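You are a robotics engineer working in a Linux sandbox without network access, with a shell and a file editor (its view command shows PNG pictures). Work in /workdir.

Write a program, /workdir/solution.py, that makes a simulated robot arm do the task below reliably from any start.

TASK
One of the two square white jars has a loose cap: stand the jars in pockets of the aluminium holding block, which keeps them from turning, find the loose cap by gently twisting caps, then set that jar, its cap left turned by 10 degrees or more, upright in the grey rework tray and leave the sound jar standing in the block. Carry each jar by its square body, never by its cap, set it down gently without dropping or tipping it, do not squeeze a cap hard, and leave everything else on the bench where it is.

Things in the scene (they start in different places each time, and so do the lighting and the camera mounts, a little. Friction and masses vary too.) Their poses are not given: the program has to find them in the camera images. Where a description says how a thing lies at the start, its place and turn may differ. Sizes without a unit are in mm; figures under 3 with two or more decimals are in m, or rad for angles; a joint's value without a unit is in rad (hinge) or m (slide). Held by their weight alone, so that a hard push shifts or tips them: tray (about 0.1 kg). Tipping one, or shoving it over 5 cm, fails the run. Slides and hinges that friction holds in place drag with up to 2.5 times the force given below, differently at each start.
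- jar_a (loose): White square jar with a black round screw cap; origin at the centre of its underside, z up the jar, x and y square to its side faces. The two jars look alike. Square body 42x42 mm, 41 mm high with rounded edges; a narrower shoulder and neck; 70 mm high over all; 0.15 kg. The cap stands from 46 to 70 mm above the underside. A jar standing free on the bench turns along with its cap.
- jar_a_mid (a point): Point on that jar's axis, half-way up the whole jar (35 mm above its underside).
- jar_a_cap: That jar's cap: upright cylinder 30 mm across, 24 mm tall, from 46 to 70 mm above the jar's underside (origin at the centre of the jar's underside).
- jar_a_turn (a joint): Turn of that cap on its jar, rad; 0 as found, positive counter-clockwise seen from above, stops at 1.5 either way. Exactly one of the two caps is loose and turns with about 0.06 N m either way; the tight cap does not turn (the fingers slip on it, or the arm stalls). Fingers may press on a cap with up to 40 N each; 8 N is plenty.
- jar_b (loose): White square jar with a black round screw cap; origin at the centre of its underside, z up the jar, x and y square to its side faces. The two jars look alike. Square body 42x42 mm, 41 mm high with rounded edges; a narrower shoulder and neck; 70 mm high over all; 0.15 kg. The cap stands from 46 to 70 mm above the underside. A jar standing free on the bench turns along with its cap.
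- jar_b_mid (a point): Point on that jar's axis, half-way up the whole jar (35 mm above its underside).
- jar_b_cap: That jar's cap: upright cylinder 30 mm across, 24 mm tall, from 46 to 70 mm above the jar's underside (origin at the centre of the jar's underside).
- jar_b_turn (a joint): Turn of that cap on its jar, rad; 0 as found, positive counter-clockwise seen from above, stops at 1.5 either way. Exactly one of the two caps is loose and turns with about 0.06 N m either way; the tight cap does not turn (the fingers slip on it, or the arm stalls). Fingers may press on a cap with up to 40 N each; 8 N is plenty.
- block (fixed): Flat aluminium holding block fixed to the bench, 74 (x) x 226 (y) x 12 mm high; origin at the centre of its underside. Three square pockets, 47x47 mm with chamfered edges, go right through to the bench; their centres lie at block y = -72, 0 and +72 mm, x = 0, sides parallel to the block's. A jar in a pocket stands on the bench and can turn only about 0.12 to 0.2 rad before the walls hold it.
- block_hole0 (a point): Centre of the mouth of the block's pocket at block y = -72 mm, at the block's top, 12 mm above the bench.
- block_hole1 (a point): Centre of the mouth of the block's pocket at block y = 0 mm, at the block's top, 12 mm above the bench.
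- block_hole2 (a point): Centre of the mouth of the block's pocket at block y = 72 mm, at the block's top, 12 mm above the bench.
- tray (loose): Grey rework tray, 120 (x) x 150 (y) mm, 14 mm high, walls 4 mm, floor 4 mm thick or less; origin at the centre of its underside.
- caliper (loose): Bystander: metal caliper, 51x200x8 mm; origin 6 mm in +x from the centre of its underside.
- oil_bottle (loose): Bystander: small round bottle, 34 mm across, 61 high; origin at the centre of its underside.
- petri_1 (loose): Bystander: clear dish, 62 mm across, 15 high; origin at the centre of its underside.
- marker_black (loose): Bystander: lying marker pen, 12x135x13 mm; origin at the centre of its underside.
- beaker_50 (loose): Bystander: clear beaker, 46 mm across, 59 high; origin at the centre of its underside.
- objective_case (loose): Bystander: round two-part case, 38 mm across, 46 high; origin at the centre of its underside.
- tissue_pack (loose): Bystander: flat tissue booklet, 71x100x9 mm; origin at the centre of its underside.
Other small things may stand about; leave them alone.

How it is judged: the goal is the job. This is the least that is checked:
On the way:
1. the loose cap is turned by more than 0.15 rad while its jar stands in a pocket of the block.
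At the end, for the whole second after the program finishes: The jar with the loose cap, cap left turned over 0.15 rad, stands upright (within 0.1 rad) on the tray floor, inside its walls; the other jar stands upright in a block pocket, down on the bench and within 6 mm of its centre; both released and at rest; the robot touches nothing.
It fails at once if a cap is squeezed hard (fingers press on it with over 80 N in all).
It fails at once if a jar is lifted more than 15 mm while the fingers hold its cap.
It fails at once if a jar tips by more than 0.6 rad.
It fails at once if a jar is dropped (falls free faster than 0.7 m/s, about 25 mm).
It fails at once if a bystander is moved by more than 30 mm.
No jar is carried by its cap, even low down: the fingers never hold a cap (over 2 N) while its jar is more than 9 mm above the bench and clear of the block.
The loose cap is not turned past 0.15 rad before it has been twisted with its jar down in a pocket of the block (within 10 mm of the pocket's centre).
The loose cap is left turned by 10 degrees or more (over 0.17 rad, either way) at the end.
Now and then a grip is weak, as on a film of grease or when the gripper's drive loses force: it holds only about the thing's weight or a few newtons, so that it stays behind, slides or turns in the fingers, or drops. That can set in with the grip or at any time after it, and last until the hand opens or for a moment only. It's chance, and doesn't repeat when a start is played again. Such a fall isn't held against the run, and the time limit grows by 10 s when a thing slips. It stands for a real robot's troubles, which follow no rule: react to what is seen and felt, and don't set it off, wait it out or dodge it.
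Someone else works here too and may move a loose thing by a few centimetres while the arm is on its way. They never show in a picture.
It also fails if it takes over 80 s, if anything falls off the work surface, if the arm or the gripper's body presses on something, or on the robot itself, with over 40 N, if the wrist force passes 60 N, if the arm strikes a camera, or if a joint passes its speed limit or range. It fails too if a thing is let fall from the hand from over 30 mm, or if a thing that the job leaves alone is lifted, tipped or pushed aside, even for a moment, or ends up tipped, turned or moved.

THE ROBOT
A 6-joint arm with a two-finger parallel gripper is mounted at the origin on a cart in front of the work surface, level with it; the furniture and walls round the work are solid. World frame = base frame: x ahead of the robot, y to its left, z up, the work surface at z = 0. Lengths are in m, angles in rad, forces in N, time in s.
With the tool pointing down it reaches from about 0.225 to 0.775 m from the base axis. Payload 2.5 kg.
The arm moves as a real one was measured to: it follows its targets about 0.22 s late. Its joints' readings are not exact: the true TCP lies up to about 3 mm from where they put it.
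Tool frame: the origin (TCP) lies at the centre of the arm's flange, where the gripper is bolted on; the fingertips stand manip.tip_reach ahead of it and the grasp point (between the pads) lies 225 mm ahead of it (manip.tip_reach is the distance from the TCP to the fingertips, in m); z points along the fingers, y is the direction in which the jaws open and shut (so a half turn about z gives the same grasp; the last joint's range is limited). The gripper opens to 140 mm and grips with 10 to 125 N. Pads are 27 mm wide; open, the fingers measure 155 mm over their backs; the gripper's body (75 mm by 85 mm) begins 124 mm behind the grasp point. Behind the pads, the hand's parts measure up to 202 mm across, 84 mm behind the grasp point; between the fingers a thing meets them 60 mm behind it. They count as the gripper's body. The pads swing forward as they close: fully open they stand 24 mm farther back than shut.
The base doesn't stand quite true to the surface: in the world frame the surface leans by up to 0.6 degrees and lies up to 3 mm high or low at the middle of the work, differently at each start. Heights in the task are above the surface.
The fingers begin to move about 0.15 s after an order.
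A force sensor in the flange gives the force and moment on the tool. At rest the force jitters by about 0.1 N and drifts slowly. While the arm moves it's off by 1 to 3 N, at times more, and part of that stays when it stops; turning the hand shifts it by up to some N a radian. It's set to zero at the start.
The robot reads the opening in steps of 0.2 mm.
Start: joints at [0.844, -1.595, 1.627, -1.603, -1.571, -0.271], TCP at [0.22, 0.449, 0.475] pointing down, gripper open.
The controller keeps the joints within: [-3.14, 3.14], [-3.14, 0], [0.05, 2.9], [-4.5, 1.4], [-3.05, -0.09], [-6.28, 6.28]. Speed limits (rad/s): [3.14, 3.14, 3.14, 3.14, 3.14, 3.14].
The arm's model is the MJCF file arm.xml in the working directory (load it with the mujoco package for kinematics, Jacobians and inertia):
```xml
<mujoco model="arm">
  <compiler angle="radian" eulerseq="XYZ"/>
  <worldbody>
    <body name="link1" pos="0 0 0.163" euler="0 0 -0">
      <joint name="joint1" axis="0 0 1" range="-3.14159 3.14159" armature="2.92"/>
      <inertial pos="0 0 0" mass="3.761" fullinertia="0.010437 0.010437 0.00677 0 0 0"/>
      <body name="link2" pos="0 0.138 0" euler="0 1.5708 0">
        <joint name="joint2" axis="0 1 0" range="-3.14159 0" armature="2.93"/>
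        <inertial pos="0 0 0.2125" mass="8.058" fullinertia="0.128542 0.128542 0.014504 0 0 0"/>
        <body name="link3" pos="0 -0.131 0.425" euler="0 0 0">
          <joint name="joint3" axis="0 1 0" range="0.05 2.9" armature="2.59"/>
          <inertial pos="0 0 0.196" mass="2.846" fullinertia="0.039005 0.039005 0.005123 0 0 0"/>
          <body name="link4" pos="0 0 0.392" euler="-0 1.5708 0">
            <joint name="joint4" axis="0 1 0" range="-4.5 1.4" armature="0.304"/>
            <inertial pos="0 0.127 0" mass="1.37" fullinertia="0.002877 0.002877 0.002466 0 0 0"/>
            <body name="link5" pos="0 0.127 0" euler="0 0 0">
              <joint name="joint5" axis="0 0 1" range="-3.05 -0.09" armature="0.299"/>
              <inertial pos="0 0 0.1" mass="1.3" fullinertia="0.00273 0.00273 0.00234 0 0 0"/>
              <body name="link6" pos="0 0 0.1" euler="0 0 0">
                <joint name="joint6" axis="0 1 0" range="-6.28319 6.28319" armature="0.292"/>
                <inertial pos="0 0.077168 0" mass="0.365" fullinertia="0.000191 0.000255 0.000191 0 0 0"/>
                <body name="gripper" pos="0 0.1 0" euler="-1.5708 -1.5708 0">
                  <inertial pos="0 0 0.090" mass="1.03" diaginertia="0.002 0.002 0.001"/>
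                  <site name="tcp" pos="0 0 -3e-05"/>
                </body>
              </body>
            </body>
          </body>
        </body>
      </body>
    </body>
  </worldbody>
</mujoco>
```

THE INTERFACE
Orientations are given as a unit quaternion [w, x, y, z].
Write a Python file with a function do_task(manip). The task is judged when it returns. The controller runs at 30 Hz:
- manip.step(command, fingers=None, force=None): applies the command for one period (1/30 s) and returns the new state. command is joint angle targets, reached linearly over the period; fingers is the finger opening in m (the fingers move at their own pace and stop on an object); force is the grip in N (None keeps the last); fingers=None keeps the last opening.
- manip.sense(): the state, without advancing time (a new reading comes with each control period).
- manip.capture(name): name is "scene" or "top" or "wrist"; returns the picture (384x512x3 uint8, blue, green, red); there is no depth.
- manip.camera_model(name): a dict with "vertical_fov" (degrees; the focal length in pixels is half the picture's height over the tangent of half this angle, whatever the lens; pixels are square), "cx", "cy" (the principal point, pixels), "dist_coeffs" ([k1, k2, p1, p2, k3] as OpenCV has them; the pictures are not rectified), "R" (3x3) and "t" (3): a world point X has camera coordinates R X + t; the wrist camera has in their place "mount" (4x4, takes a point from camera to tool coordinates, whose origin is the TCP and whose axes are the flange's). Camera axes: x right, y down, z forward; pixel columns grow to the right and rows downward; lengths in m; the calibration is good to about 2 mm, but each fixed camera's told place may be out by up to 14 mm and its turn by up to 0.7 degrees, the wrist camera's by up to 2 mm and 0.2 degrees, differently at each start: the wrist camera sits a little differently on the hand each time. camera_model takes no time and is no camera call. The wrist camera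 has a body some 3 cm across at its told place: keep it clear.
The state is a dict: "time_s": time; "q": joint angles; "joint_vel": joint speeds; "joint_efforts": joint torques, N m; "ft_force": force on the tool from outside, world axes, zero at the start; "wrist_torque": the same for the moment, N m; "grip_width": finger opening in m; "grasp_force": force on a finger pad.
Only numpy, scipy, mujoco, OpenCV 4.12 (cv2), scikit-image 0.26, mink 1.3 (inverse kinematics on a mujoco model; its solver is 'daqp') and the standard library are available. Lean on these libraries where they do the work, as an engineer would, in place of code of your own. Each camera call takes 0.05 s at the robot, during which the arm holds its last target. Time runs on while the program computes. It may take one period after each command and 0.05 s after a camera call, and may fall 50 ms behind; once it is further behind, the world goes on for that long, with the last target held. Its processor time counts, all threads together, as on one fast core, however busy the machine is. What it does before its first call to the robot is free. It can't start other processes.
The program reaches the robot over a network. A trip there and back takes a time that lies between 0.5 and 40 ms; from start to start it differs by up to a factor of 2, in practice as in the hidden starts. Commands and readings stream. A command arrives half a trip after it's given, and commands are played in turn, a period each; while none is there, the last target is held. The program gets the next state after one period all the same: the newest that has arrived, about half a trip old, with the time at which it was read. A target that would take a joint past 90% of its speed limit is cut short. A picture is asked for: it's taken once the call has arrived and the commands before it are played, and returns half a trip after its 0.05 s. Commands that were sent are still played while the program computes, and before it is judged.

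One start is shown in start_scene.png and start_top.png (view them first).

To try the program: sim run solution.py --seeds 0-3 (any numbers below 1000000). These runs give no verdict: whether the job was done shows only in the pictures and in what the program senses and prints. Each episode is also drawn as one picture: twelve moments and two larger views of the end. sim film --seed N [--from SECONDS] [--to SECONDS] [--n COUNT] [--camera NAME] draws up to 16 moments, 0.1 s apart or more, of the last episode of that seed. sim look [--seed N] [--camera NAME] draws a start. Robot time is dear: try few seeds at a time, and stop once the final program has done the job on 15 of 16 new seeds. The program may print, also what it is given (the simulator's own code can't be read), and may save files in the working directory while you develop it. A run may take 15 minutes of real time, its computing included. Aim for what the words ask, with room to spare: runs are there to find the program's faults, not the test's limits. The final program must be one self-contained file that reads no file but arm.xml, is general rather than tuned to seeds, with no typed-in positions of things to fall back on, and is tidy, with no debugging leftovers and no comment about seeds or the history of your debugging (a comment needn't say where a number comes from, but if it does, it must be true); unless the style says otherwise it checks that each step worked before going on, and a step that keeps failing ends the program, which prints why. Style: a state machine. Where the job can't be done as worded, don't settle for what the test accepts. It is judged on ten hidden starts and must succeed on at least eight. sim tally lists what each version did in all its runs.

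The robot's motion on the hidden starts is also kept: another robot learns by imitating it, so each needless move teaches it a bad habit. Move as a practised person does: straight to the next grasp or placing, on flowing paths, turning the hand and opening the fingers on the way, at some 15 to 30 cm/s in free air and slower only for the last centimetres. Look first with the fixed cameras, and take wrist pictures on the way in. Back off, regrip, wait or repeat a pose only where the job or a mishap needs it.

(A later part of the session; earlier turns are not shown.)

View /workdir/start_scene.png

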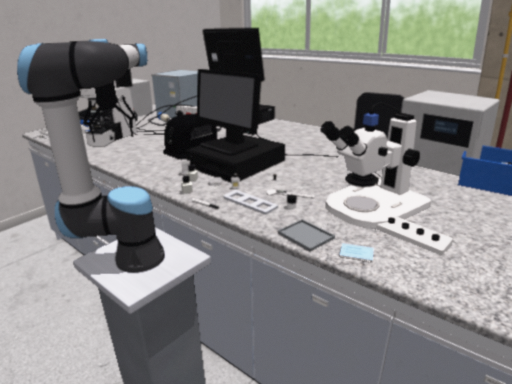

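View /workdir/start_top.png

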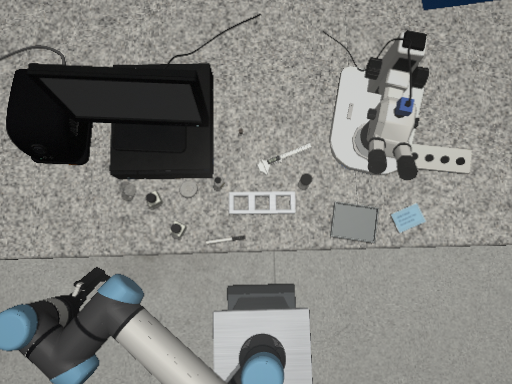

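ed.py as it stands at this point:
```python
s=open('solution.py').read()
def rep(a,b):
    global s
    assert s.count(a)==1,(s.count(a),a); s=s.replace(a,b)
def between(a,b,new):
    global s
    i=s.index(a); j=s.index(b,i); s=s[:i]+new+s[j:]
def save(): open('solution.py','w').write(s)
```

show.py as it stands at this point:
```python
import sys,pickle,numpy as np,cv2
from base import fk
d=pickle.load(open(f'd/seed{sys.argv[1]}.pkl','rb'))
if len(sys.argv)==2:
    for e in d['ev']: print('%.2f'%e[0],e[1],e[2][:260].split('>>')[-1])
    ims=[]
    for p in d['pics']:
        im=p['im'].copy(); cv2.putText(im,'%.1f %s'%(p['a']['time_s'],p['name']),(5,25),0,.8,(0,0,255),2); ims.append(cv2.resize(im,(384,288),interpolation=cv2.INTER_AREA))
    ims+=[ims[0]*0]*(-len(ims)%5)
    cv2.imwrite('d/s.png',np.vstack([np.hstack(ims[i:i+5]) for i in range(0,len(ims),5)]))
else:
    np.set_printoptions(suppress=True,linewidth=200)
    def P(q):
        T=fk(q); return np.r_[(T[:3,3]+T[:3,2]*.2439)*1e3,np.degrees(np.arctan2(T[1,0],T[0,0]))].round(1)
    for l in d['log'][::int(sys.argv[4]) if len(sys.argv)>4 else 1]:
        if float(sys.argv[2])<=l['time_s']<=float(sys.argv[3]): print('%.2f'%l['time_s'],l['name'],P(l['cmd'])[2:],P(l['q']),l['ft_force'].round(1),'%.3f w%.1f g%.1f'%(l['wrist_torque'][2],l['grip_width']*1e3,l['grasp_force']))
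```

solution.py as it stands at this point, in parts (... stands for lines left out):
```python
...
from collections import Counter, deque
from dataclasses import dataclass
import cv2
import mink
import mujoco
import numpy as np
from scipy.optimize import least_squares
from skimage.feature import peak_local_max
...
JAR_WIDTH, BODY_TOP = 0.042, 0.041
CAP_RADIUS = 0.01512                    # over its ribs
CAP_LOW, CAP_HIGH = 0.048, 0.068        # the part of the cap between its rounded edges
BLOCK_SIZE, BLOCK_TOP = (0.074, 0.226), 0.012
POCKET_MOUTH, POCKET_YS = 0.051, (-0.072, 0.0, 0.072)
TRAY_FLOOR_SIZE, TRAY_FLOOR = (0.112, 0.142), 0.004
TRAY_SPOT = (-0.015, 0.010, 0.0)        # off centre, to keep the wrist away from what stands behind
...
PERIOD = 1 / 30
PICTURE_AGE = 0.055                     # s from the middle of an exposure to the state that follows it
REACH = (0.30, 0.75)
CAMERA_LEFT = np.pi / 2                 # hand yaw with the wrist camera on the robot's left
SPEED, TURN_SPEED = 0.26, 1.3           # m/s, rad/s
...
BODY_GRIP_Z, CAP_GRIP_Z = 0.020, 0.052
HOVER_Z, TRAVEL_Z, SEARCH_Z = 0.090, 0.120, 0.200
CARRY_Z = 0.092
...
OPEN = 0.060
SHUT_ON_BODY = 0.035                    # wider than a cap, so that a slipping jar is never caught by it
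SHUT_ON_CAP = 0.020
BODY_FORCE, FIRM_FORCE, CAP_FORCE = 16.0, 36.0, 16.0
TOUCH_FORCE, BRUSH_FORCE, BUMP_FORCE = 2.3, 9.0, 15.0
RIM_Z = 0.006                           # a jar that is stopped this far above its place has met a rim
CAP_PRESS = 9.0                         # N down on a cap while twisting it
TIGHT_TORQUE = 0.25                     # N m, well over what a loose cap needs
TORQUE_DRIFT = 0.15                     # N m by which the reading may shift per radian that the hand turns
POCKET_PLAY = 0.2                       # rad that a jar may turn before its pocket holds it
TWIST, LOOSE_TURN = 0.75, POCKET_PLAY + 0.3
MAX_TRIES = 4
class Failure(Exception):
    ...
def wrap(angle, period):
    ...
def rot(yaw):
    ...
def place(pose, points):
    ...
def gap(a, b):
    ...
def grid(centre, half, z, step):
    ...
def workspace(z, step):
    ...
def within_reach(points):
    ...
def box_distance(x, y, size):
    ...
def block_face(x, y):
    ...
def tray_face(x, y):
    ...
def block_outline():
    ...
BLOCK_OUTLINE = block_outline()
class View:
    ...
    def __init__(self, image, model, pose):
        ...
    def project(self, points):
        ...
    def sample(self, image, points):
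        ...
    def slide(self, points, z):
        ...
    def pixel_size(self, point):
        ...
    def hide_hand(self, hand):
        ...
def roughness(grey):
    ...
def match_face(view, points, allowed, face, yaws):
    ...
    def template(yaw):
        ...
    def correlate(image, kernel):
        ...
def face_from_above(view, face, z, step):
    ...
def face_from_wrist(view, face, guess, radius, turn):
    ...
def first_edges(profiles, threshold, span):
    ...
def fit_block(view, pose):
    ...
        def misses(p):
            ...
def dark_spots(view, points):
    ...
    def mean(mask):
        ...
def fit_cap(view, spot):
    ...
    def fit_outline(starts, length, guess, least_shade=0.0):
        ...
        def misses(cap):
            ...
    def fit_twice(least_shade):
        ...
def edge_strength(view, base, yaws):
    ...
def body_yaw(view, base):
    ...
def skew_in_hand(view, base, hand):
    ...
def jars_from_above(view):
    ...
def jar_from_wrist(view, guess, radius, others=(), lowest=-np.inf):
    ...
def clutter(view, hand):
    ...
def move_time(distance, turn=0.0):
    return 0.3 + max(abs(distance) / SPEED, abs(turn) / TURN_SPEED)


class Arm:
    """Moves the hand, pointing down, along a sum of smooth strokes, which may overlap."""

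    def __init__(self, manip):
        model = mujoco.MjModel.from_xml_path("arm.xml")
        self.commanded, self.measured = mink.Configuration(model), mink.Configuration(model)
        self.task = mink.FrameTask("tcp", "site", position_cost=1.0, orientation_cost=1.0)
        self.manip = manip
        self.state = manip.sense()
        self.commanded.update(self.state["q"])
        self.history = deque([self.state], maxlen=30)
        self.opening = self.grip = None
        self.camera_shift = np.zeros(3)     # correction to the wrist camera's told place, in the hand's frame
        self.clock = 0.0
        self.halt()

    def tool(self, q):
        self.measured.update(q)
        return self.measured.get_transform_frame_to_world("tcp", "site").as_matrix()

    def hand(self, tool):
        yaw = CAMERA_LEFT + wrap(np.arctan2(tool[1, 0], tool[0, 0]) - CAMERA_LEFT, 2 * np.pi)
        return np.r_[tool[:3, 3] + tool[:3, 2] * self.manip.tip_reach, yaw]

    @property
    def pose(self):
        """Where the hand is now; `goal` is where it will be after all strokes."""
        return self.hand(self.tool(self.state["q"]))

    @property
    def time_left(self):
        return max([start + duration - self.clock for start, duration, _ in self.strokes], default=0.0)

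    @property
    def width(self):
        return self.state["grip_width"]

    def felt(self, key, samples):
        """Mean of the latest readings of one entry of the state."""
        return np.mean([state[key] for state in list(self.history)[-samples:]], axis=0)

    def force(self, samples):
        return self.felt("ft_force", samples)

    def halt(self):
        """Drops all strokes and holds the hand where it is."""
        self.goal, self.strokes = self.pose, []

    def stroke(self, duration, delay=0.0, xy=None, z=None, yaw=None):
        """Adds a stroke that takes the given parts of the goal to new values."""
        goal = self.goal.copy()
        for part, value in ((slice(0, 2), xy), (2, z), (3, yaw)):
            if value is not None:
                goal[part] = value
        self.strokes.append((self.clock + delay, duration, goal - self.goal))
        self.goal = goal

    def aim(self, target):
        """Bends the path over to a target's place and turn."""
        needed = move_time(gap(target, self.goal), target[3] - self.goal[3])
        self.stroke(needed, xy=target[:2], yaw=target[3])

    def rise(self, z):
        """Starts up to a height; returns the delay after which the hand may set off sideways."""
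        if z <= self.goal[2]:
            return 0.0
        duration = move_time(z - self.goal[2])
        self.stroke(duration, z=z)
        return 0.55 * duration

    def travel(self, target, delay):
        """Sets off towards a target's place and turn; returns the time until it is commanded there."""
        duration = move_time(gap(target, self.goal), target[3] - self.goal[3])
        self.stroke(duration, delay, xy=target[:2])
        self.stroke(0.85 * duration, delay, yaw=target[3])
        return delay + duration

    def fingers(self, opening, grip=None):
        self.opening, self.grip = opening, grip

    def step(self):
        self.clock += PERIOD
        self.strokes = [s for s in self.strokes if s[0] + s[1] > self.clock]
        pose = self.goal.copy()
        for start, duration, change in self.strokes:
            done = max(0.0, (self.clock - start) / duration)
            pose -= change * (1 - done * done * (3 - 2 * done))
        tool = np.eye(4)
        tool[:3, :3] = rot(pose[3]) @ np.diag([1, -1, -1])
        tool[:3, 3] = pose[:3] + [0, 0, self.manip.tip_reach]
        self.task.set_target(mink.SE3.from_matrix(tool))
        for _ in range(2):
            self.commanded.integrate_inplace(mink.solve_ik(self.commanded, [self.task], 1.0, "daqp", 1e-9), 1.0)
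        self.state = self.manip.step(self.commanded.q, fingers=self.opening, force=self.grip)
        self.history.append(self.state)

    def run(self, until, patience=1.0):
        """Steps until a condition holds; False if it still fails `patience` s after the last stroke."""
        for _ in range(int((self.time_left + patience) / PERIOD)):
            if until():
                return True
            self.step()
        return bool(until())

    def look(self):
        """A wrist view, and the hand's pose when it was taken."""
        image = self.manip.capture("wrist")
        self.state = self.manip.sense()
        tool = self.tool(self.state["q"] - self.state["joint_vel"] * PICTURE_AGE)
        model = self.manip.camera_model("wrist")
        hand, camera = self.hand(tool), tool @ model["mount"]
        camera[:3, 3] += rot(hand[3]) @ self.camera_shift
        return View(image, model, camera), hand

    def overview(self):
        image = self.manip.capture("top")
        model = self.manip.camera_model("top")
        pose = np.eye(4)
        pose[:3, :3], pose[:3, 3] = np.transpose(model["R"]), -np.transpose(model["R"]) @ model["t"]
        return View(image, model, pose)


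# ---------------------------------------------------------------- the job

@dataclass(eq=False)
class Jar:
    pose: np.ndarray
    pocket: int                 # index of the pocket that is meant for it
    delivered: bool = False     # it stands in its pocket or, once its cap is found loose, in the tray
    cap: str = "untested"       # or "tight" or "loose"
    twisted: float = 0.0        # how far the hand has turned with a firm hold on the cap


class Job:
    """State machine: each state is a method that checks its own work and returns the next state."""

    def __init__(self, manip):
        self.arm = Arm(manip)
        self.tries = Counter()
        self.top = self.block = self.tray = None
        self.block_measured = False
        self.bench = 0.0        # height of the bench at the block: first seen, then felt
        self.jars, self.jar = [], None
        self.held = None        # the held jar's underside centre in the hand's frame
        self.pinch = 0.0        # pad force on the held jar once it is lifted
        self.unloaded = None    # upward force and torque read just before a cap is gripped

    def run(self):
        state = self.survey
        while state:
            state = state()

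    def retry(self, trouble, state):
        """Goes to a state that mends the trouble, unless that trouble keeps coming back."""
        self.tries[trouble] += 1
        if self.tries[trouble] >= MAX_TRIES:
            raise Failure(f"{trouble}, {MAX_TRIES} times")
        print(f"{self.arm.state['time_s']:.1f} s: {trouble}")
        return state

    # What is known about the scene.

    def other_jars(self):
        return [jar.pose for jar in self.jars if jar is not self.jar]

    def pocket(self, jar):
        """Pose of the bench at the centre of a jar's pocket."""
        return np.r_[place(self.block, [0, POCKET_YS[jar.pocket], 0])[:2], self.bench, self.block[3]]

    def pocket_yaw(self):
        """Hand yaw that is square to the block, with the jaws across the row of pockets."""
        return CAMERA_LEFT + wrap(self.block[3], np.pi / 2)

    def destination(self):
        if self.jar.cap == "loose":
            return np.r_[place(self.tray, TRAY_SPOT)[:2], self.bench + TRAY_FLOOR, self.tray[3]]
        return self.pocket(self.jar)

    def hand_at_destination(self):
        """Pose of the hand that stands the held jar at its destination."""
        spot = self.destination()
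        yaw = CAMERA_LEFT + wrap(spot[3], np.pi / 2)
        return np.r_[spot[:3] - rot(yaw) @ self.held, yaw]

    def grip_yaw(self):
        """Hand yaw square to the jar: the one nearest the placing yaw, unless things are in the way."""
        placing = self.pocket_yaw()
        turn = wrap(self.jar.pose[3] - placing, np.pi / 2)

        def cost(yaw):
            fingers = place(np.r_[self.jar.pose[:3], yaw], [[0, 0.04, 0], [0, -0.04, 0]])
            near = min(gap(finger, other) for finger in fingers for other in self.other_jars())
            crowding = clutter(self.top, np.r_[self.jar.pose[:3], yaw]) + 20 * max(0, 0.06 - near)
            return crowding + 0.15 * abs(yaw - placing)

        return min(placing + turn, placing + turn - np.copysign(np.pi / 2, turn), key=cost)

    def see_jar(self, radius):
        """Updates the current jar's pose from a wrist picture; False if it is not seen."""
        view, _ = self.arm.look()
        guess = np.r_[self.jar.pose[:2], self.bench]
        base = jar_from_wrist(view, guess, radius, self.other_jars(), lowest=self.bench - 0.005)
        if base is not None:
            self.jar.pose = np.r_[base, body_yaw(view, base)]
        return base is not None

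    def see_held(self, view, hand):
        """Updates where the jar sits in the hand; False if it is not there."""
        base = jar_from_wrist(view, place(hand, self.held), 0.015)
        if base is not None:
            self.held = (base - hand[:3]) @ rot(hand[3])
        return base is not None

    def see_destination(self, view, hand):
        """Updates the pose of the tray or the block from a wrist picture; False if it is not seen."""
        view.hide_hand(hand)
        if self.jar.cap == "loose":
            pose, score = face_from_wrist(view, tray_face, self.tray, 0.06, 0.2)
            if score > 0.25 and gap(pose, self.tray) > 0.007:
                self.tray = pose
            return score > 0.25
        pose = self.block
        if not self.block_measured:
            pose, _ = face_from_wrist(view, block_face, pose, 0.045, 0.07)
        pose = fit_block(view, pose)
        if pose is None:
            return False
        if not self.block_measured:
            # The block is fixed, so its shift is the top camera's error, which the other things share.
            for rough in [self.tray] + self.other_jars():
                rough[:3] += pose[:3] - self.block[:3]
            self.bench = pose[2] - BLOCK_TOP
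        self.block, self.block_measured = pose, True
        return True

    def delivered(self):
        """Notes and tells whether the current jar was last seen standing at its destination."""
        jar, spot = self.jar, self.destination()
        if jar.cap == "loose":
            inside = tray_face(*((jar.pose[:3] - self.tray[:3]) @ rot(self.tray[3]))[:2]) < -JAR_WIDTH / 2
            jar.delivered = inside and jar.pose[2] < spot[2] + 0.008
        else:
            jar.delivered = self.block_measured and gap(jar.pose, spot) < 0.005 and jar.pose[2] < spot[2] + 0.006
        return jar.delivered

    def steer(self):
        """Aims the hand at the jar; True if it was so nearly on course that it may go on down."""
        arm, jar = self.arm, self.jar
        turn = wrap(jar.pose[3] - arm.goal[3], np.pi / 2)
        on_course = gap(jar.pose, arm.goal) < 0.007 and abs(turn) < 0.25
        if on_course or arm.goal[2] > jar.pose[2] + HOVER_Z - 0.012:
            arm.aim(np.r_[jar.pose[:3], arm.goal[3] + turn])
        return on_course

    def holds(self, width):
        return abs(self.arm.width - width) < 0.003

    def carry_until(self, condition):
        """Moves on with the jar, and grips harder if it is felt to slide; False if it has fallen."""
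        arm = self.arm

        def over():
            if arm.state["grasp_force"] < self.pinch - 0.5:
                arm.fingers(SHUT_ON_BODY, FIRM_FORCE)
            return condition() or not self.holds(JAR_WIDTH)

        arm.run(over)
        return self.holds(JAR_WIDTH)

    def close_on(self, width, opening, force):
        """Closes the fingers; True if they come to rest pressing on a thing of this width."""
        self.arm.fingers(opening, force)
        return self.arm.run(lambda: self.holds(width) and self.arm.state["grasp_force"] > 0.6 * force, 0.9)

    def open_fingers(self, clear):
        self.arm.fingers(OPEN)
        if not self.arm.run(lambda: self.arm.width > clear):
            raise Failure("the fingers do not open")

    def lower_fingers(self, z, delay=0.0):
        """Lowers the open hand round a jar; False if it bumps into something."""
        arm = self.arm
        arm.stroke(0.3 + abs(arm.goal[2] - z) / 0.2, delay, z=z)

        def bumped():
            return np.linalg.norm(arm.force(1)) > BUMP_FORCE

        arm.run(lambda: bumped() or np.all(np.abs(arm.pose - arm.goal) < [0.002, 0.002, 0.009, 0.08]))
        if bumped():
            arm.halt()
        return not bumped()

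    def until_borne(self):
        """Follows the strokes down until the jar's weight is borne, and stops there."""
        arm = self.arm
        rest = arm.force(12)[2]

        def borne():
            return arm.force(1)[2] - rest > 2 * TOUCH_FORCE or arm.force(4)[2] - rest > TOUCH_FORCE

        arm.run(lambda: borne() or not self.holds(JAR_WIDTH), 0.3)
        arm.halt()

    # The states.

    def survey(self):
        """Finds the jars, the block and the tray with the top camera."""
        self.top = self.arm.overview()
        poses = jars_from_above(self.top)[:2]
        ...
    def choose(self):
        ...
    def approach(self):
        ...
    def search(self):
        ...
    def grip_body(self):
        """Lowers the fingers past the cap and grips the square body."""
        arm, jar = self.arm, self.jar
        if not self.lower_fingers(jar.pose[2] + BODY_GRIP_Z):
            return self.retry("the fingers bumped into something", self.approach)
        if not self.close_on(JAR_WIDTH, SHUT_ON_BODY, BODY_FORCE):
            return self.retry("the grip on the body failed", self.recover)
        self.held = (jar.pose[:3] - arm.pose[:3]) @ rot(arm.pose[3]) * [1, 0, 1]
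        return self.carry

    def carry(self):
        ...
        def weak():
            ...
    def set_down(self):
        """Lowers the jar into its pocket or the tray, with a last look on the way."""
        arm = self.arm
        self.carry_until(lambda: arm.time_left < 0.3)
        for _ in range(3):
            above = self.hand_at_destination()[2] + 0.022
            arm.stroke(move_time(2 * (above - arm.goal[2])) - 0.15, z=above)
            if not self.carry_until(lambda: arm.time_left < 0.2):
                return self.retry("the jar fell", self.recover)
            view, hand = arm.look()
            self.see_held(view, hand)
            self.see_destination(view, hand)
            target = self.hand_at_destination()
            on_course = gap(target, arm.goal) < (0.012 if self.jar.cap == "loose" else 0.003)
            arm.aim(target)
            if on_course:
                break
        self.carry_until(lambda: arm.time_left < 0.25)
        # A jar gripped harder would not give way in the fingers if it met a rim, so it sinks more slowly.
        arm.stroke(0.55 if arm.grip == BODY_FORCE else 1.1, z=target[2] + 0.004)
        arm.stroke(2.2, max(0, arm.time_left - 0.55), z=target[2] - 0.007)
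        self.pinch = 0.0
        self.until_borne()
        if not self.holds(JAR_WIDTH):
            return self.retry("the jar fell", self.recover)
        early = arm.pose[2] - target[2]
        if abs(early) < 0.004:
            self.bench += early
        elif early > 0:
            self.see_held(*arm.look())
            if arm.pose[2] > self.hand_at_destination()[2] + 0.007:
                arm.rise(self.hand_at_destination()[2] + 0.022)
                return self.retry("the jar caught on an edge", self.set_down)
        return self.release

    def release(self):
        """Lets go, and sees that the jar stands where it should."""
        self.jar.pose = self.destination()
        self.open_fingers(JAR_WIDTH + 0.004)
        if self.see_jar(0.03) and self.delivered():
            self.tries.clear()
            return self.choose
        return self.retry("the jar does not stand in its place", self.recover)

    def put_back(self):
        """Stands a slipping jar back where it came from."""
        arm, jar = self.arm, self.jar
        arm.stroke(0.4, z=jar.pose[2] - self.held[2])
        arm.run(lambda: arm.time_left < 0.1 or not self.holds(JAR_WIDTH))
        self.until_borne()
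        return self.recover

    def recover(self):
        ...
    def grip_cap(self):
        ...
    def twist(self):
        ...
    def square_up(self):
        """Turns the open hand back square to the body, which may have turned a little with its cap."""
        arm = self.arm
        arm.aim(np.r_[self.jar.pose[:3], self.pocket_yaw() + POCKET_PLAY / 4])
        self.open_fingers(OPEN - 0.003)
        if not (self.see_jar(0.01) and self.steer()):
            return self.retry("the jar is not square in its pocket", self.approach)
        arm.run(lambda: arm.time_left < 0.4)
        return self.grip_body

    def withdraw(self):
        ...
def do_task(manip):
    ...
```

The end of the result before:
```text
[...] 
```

```bash
cd /workdir && cat > e2.py <<'E'
from ed import *
rep("""        self.pinch = 0.0        # pad""","""        self.skew = 0.0         # its turn between the pads
        self.dodge = 0.0        # how much further along the pads it is to be set down, after meeting a rim
        self.pinch = 0.0        # pad""")
rep("""        yaw = CAMERA_LEFT + wrap(spot[3], np.pi / 2)
        return np.r_[spot[:3] - rot(yaw) @ self.held, yaw]""","""        yaw = CAMERA_LEFT + wrap(spot[3], np.pi / 2) - self.skew
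        return np.r_[spot[:3] + rot(yaw) @ ([self.dodge, 0, 0] - self.held), yaw]""")
rep("""            self.held = (base - hand[:3]) @ rot(hand[3])
""","""            self.held, self.skew = (base - hand[:3]) @ rot(hand[3]), skew_in_hand(view, base, hand)
""")
rep("""* [1, 0, 1]
        return self.carry""","""* [1, 0, 1]
        self.skew = self.dodge = 0.0
        return self.carry""")
between("    def until_borne(self):","    # The states.",'''    def until_borne(self, brushing_above=np.inf):
        """Follows the strokes down until the jar's weight is borne; above a height, it may brush past things."""
        arm = self.arm
        rest = arm.force(12)[2]

        def borne():
            if arm.pose[2] > brushing_above:
                return arm.force(1)[2] - rest > BRUSH_FORCE
            return arm.force(1)[2] - rest > 2 * TOUCH_FORCE or arm.force(4)[2] - rest > TOUCH_FORCE

        arm.run(lambda: borne() or not self.holds(JAR_WIDTH), 0.3)
        arm.halt()

''')
between("        self.until_borne()\n        if not self.holds(JAR_WIDTH):","    def release(self):",'''        self.until_borne(np.inf if self.jar.cap == "loose" else target[2] + RIM_Z)
        if not self.holds(JAR_WIDTH):
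            return self.retry("the jar fell", self.recover)
        early = arm.pose[2] - target[2]
        if early > RIM_Z:
            return self.retry("the jar caught on a rim", self.unhook)
        if abs(early) < 0.004:
            self.bench += early
        return self.release

    def unhook(self):
        """Lifts the jar off a rim and moves it away from there.

        Pushed up at one edge, the jar has swung between the pads: its cap away from the rim, and its foot
        nearly as far towards it.
        """
        arm = self.arm
        before = self.held[0]
        arm.rise(arm.goal[2] + 0.012)
        self.carry_until(lambda: arm.time_left == 0)
        if not self.see_held(*arm.look()):
            return self.retry("the jar fell", self.recover)
        swing = self.held[0] - before
        self.dodge += 1.8 * swing + np.copysign(0.002, swing)
        arm.aim(self.hand_at_destination())
        return self.set_down

''')
rep("""        arm.stroke(0.4, z=jar.pose[2] - self.held[2])
        arm.run(lambda: arm.time_left < 0.1 or not self.holds(JAR_WIDTH))
        self.until_borne()""","""        level = jar.pose[2] - self.held[2]
        arm.stroke(0.4, z=level + 0.003)
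        arm.stroke(1.2, 0.1, z=level - 0.003)
        self.until_borne()""")
rep("""        arm.run(lambda: arm.time_left < 0.4)
        return self.grip_body""","""        self.jar.pose[2] = self.bench
        arm.run(lambda: arm.time_left < 0.4)
        return self.grip_body""")
save()
E
python e2.py; python -m pyflakes solution.py; for s in 2000 107 114 6 2; do python show.py $s | grep -A8 -m1 put_back; done;  python show.py 107 2.8 5.5
```

```bash
cd /workdir && for s in 117 118 119; do echo == $s; python show.py $s | cut -c1-150 | tail -22; done
```

```text
3.50 put_back 
6.00    touch_down -0.008809284214491175 [0.4 3.1 0.6]
6.00 recover 
6.28    see_jar True [384.  413.9  -0.7  72. ] hand [383.9 411.8  12.3 162. ] goal [383.9 411.8  12.3 162. ]
6.28 grip_body 
6.75 carry 
7.10    see_held True [ -0.1  -1.9 -23.5]
7.10 put_back 
7.17    touch_down 0.019375381174066175 [2.5 3.1 2.6]
3.43 put_back 
3.50    until_borne 0.008540072208366195 [-1.1  2.9  2.8]
3.50 recover 
3.82    see_jar True [416.3 382.4  -5.   44. ] hand [415.1 381.8  38.7 136. ] goal [415.1 381.8  38.7 136. ]
3.82 grip_body 
4.55 carry 
4.90    see_held True [ -0.4  -1.5 -21.4]
7.12    see_held True [ -0.2  -1.4 -20.8]
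7.12    see_destination True [527.  -41.9   8.3   1.3] hand [504.  -92.  108.1  90.4]
10.74 put_back 
10.84    touch_down 0.019639445814678802 [-0.1 -0.6  3. ]
11.11 approach 
11.17    see_jar True [530.3 387.9   0.7  64. ] hand [528.7 389.3  43.3  64. ] goal [528.1 389.   89.3  64. ]
11.92    see_jar True [530.1 387.4  -0.4  64. ] hand [530.8 388.2  95.6  64. ] goal [530.3 387.9  89.3  64. ]
11.92 grip_body 
12.95 carry 
13.30    see_held True [  1.5  -1.9 -17.7]
14.98    see_held True [  1.7  -1.9 -17.5]
2.80 grip_body [ 22.6 162. ] [384.  411.9  50.1 162. ] [ 0.5  4.2 -0.2] 0.181 w60.0 g0.0
2.83 grip_body [ 20.5 162. ] [384.  411.9  45.4 162. ] [1.8 4.1 0.2] 0.165 w60.0 g0.0
2.87 grip_body [ 19.4 162. ] [383.9 411.9  41.  162. ] [ 1.2  3.  -0.2] 0.160 w60.0 g0.0
2.90 grip_body [ 19.2 162. ] [383.9 411.8  36.8 162. ] [ 0.9  3.6 -0.1] 0.174 w60.0 g0.0
2.93 grip_body [ 19.2 162. ] [383.8 411.8  33.2 162. ] [0.6 3.8 0.6] 0.179 w60.0 g0.0
2.97 grip_body [ 19.2 162. ] [383.8 411.8  30.1 162. ] [0.2 3.8 0.3] 0.186 w60.0 g0.0
3.00 grip_body [ 19.2 162. ] [383.7 411.7  27.6 162. ] [ 0.8  3.7 -0.1] 0.191 w60.0 g0.0
3.03 grip_body [ 19.2 162. ] [383.7 411.7  25.5 162. ] [0.3 4.4 0.2] 0.197 w60.0 g0.0
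3.07 grip_body [ 19.2 162. ] [383.7 411.7  24.  162. ] [1.1 4.1 0.5] 0.182 w60.0 g0.0
3.10 grip_body [ 19.2 162. ] [383.7 411.7  22.8 162. ] [0.6 3.6 0. ] 0.176 w60.0 g0.0
3.13 grip_body [ 19.2 162. ] [383.7 411.7  21.9 162. ] [0.2 3.6 0.3] 0.198 w60.0 g0.0
3.17 grip_body [ 19.2 162. ] [383.7 411.7  21.2 162. ] [0.1 3.8 0.4] 0.188 w57.7 g0.0
3.20 grip_body [ 19.2 162. ] [383.7 411.7  20.7 162. ] [0.4 3.9 0.3] 0.182 w50.0 g0.0
3.23 grip_body [ 19.2 162. ] [383.7 411.6  20.3 162. ] [-0.8  2.   1.4] 0.184 w41.9 g2.1
3.27 grip_body [ 19.2 162. ] [383.9 411.9  20.3 162. ] [-2.6  2.1 11.9] 0.180 w41.2 g17.2
3.30 carry [ 19.9 162. ] [383.9 411.9  20.3 162. ] [-3.4  1.5 12.7] 0.164 w41.2 g17.3
3.33 carry [ 21.8 162. ] [383.9 411.9  20.2 162. ] [-3.8  1.2 14.6] 0.181 w41.2 g17.4
3.37 carry [ 25. 162.] [383.9 411.9  20.3 162. ] [-3.1  1.5 12. ] 0.157 w41.2 g17.2
3.40 carry [ 29.1 162. ] [383.9 411.8  20.4 162. ] [-0.   3.5  2.7] 0.193 w41.2 g16.4
3.43 carry [ 34.1 162. ] [383.8 411.7  20.6 162. ] [ 0.8  3.6 -2. ] 0.187 w41.2 g16.0
3.47 carry [ 39.7 162. ] [383.6 411.6  21.4 162. ] [ 0.2  3.7 -2.6] 0.184 w41.2 g15.8
3.50 carry [ 46. 162.] [383.5 411.6  23.  162. ] [ 0.1  3.7 -2.3] 0.157 w41.8 g5.6
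3.53 put_back [ 23. 162.] [383.5 411.6  25.4 162. ] [ 0.6  4.1 -1.8] 0.175 w41.8 g4.0
3.57 put_back [ 23. 162.] [383.6 411.7  28.3 162. ] [0.7 3.4 0.4] 0.187 w41.8 g3.5
3.60 put_back [ 23. 162.] [384.  411.9  30.  162. ] [0.6 3.6 2.1] 0.193 w41.8 g3.3
3.63 put_back [ 22.9 162. ] [384.2 412.   30.  162. ] [0.5 3.9 1.1] 0.185 w41.8 g3.3
3.67 put_back [ 22.8 162. ] [384.1 412.   29.2 162. ] [0.5 4.5 0.4] 0.198 w41.8 g3.4
3.70 put_back [ 22.8 162. ] [383.9 411.9  28.1 162. ] [0.4 4.5 0.3] 0.194 w41.8 g3.3
3.73 put_back [ 22.7 162. ] [383.8 411.8  27.  162. ] [0.7 4.5 1.1] 0.200 w41.8 g3.3
3.77 put_back [ 22.6 162. ] [383.8 411.8  26.1 162. ] [0.5 4.4 1. ] 0.195 w41.8 g3.3
3.80 put_back [ 22.5 162. ] [383.8 411.8  25.3 162. ] [0.6 4.6 1. ] 0.193 w41.8 g3.3
3.83 put_back [ 22.4 162. ] [383.8 411.8  24.7 162. ] [0.3 4.3 0.8] 0.201 w41.8 g3.3
3.87 put_back [ 22.2 162. ] [383.8 411.8  24.2 162. ] [0.6 4.2 1.1] 0.175 w41.8 g3.3
3.90 put_back [ 22.1 162. ] [383.8 411.8  23.8 162. ] [0.7 4.3 1. ] 0.175 w41.8 g3.3
3.93 put_back [ 21.9 162. ] [383.8 411.8  23.5 162. ] [0.7 3.8 0.8] 0.180 w41.8 g3.3
3.97 put_back [ 21.8 162. ] [383.9 411.8  23.2 162. ] [0.6 3.9 0.8] 0.188 w41.8 g3.3
4.00 put_back [ 21.6 162. ] [383.9 411.8  22.9 162. ] [0.5 4.1 0.7] 0.187 w41.8 g3.3
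4.03 put_back [ 21.4 162. ] [383.9 411.8  22.7 162. ] [0.4 3.9 0.9] 0.187 w41.8 g3.3
4.07 put_back [ 21.3 162. ] [383.9 411.8  22.5 162. ] [0.4 4.  0.6] 0.180 w41.8 g3.3
4.10 put_back [ 21.1 162. ] [383.9 411.8  22.3 162. ] [0.5 3.9 1. ] 0.182 w41.9 g3.3
4.13 put_back [ 20.9 162. ] [383.9 411.8  22.1 162. ] [0.7 3.8 0.9] 0.181 w41.9 g3.3
4.17 put_back [ 20.7 162. ] [383.9 411.8  21.9 162. ] [0.3 3.5 0.6] 0.192 w41.9 g3.3
4.20 put_back [ 20.5 162. ] [383.9 411.8  21.7 162. ] [0.2 3.8 0.5] 0.188 w41.9 g3.3
4.23 put_back [ 20.2 162. ] [383.9 411.8  21.5 162. ] [0.5 3.8 0.8] 0.192 w41.9 g3.3
4.27 put_back [ 20. 162.] [383.9 411.8  21.3 162. ] [0.4 3.7 1.1] 0.185 w41.9 g3.3
4.30 put_back [ 19.8 162. ] [383.9 411.8  21.1 162. ] [0.3 3.7 0.9] 0.180 w41.9 g3.3
4.33 put_back [ 19.6 162. ] [383.9 411.8  20.9 162. ] [0.3 3.5 0.8] 0.179 w41.9 g3.3
4.37 put_back [ 19.3 162. ] [383.9 411.8  20.7 162. ] [0.1 3.3 0.9] 0.165 w41.9 g3.3
4.40 put_back [ 19.1 162. ] [383.9 411.8  20.5 162. ] [0.1 3.3 1.1] 0.166 w41.9 g3.3
4.43 put_back [ 18.9 162. ] [383.9 411.8  20.3 162. ] [0.3 3.4 1.1] 0.174 w41.9 g3.3
4.47 put_back [ 18.6 162. ] [383.9 411.8  20.1 162. ] [0.5 3.2 1. ] 0.159 w41.9 g3.3
4.50 put_back [ 18.4 162. ] [383.9 411.8  19.9 162. ] [0.5 3.6 0.6] 0.177 w41.9 g3.3
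4.53 put_back [ 18.1 162. ] [383.9 411.8  19.6 162. ] [0.6 3.5 0.4] 0.184 w41.9 g3.3
4.57 put_back [ 17.9 162. ] [383.9 411.8  19.4 162. ] [0.5 3.6 0.5] 0.174 w41.9 g3.3
4.60 put_back [ 17.7 162. ] [383.9 411.8  19.2 162. ] [0.5 3.5 0.7] 0.181 w41.9 g3.3
4.63 put_back [ 17.4 162. ] [383.9 411.8  19.  162. ] [0.3 3.3 0.5] 0.184 w41.9 g3.3
4.67 put_back [ 17.2 162. ] [383.9 411.8  18.7 162. ] [0.6 3.5 0.6] 0.177 w41.9 g3.3
4.70 put_back [ 16.9 162. ] [383.9 411.8  18.5 162. ] [0.4 3.5 0.3] 0.175 w41.9 g3.3
4.73 put_back [ 16.7 162. ] [383.9 411.8  18.2 162. ] [0.5 3.2 0.6] 0.183 w41.9 g3.3
4.77 put_back [ 16.4 162. ] [383.9 411.8  18.  162. ] [0.1 3.7 0.6] 0.179 w41.9 g3.3
4.80 put_back [ 16.2 162. ] [383.9 411.8  17.8 162. ] [0.2 3.2 0.9] 0.196 w41.9 g3.3
4.83 put_back [ 16. 162.] [383.9 411.8  17.5 162. ] [0.3 3.4 0.7] 0.174 w41.9 g3.3
4.87 put_back [ 15.7 162. ] [383.9 411.8  17.3 162. ] [0.  3.4 0.9] 0.200 w41.9 g3.3
4.90 put_back [ 15.5 162. ] [383.9 411.8  17.  162. ] [0.1 3.4 0.9] 0.188 w41.9 g3.3
4.93 put_back [ 15.3 162. ] [383.9 411.8  16.8 162. ] [0.  3.5 0.8] 0.195 w41.9 g3.3
4.97 put_back [ 15.1 162. ] [383.9 411.8  16.6 162. ] [0.4 3.5 0.8] 0.194 w41.9 g3.3
5.00 put_back [ 14.9 162. ] [383.9 411.8  16.3 162. ] [0.3 3.5 0.9] 0.194 w41.9 g3.3
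5.03 put_back [ 14.6 162. ] [383.9 411.8  16.1 162. ] [0.4 3.4 0.7] 0.184 w41.9 g3.3
5.07 put_back [ 14.4 162. ] [383.9 411.8  15.9 162. ] [0.2 3.5 0.7] 0.193 w41.9 g3.3
5.10 put_back [ 14.2 162. ] [383.9 411.8  15.6 162. ] [0.3 3.6 1.1] 0.182 w41.9 g3.3
5.13 put_back [ 14.1 162. ] [383.9 411.8  15.4 162. ] [0.3 3.5 0.7] 0.195 w41.9 g3.3
5.17 put_back [ 13.9 162. ] [383.9 411.8  15.2 162. ] [0.4 3.7 0.8] 0.207 w41.9 g3.3
5.20 put_back [ 13.7 162. ] [383.9 411.8  15.  162. ] [0.6 3.5 0.7] 0.199 w41.9 g3.3
5.23 put_back [ 13.5 162. ] [383.9 411.8  14.8 162. ] [0.3 3.6 0.8] 0.181 w41.9 g3.3
5.27 put_back [ 13.4 162. ] [383.9 411.8  14.6 162. ] [0.5 3.7 1.1] 0.184 w41.9 g3.3
5.30 put_back [ 13.2 162. ] [383.9 411.8  14.4 162. ] [0.3 3.5 1.1] 0.191 w41.9 g3.3
5.33 put_back [ 13.1 162. ] [383.9 411.8  14.2 162. ] [0.4 3.2 0.7] 0.186 w41.9 g3.3
5.37 put_back [ 12.9 162. ] [383.9 411.8  14.  162. ] [0.5 3.4 0.9] 0.185 w41.9 g3.3
5.40 put_back [ 12.8 162. ] [383.9 411.8  13.8 162. ] [0.6 3.5 0.7] 0.185 w41.9 g3.3
5.43 put_back [ 12.7 162. ] [383.9 411.8  13.6 162. ] [0.4 3.6 0.8] 0.193 w41.9 g3.3
5.47 put_back [ 12.6 162. ] [383.9 411.8  13.5 162. ] [0.1 3.5 0.6] 0.187 w41.9 g3.3
5.50 put_back [ 12.5 162. ] [383.9 411.8  13.3 162. ] [0.2 3.4 0.8] 0.192 w41.9 g3.3
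```

```text
== 117
8.57    see_destination True [462.2  28.8  12.8   1. ] hand [463.5 -41.7  84.4  91. ]
10.20    until_borne -0.0034243190279118 [-1.3  2.2  5.6]
10.20 release 
10.45    see_jar True [463.5 -43.4  -0.3   0. ] hand [463.4 -42.9  24.   91. ] goal [463.4 -42.8  24.2  91. ]
10.45 choose 
10.45 approach 
12.50    see_jar True [487.6 380.   -0.   66. ] hand [476.  310.8 118.6  59. ] goal [476.4 358.   91.5  58. ]
12.99    see_jar True [487.8 382.1  -1.1  68. ] hand [484.6 372.1  96.   63.8] goal [487.6 380.   91.5  66. ]
12.99 grip_body 
14.06 carry 
14.41    see_held True [  0.2   0.  -17.7]
16.02    see_held True [  0.2   0.  -17.3]
16.02    see_destination True [461.6  29.   12.    0.7] hand [465.7  66.5 111.9  90.4]
16.02 set_down 
16.64    see_held True [  0.2   0.1 -17.5]
16.64    see_destination True [462.   28.7  13.    0.9] hand [462.   29.1  72.4  90.8]
17.77    until_borne 0.00029131137402155227 [-0.3  1.2  4.3]
17.77 release 
18.03    see_jar True [462.2  28.4   0.4  88. ] hand [462.   28.5  17.7  90.9] goal [462.   28.5  17.9  90.9]
18.03 choose 
18.03 grip_cap 
18.90 twist 
== 118
0.00 survey 
0.00    survey  [array([394.8, 321.5,   0. ,  24. ]), array([504.3, 338.5,   0. ,   0. ])] [519.  96.  12.   0.] [ 425. -310.    4.   10.]
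0.00 choose 
0.00 approach 
1.49    see_jar True [381.8 330.3   3.4  22. ] hand [357.8 350.3 139.8 108.8] goal [394.8 321.5  90.  114. ]
1.78    see_jar True [383.7 329.2   1.6  22. ] hand [385.6 328.5 107.5 113. ] goal [381.8 330.3  90.  112. ]
1.78 grip_body 
2.82 carry 
3.17    see_held True [  1.1  -0.8 -21.6]
4.47 recover 
4.72    see_jar False [480.8 113.6   1.6  93.5] hand [485.3 103.6 114.6  92.8] goal [480.8 113.6 114.6  93.5]
4.72 search 
5.63    see_jar False [480.8 113.6   1.6  93.5] hand [481.3 113.6 194.3  93.5] goal [480.8 113.6 200.   93.5]
5.63 search 
6.43    see_jar False [480.8 113.6   1.6  93.5] hand [424.5 100.2 200.3  93.5] goal [418.3  98.9 200.   93.5]
6.43 search 
7.20    see_jar False [480.8 113.6   1.6  93.5] hand [369.4  87.2 200.3  93.5] goal [363.9  86.  200.   93.5]
7.20 search 
7.95    see_jar False [480.8 113.6   1.6  93.5] hand [322.4  76.1 200.3  93.5] goal [316.6  74.8 200.   93.5]
== 119
0.00 survey 
0.00    survey  [array([386.7, 351.3,   0. ,  36. ]), array([420.8, 242.4,   0. ,   0. ])] [501.  57.  12. -10.] [ 455. -235.    4.  -15.]
0.00 choose 
0.00 approach 
1.44    see_jar True [358.7 329.9   0.1  38. ] hand [350.4 374.2 149.6  39.1] goal [386.7 351.3  90.   36. ]
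1.97    see_jar True [358.7 330.2   0.6  40. ] hand [365.  335.6  95.8  37.5] goal [358.7 329.9  90.   38. ]
1.97 grip_body 
3.00 carry 
3.35    see_held True [  2.4  -2.1 -19.4]
4.65 recover 
4.90    see_jar False [443.6 110.2   0.6  71.2] hand [449.7  94.4 113.5  72.8] goal [443.6 110.2 113.6  71.2]
4.90 search 
5.83    see_jar False [443.6 110.2   0.6  71.2] hand [444.  110.1 194.   71.2] goal [443.6 110.2 200.   71.2]
5.83 search 
6.68    see_jar False [443.6 110.2   0.6  71.2] hand [390.7  96.9 200.3  71.2] goal [385.9  95.8 200.   71.2]
6.68 search 
7.45    see_jar False [443.6 110.2   0.6  71.2] hand [342.2  84.9 200.3  71.2] goal [335.8  83.4 200.   71.2]
7.45 search 
8.17    see_jar False [443.6 110.2   0.6  71.2] hand [298.5  74.  200.3  71.2] goal [292.1  72.5 200.   71.2]
```

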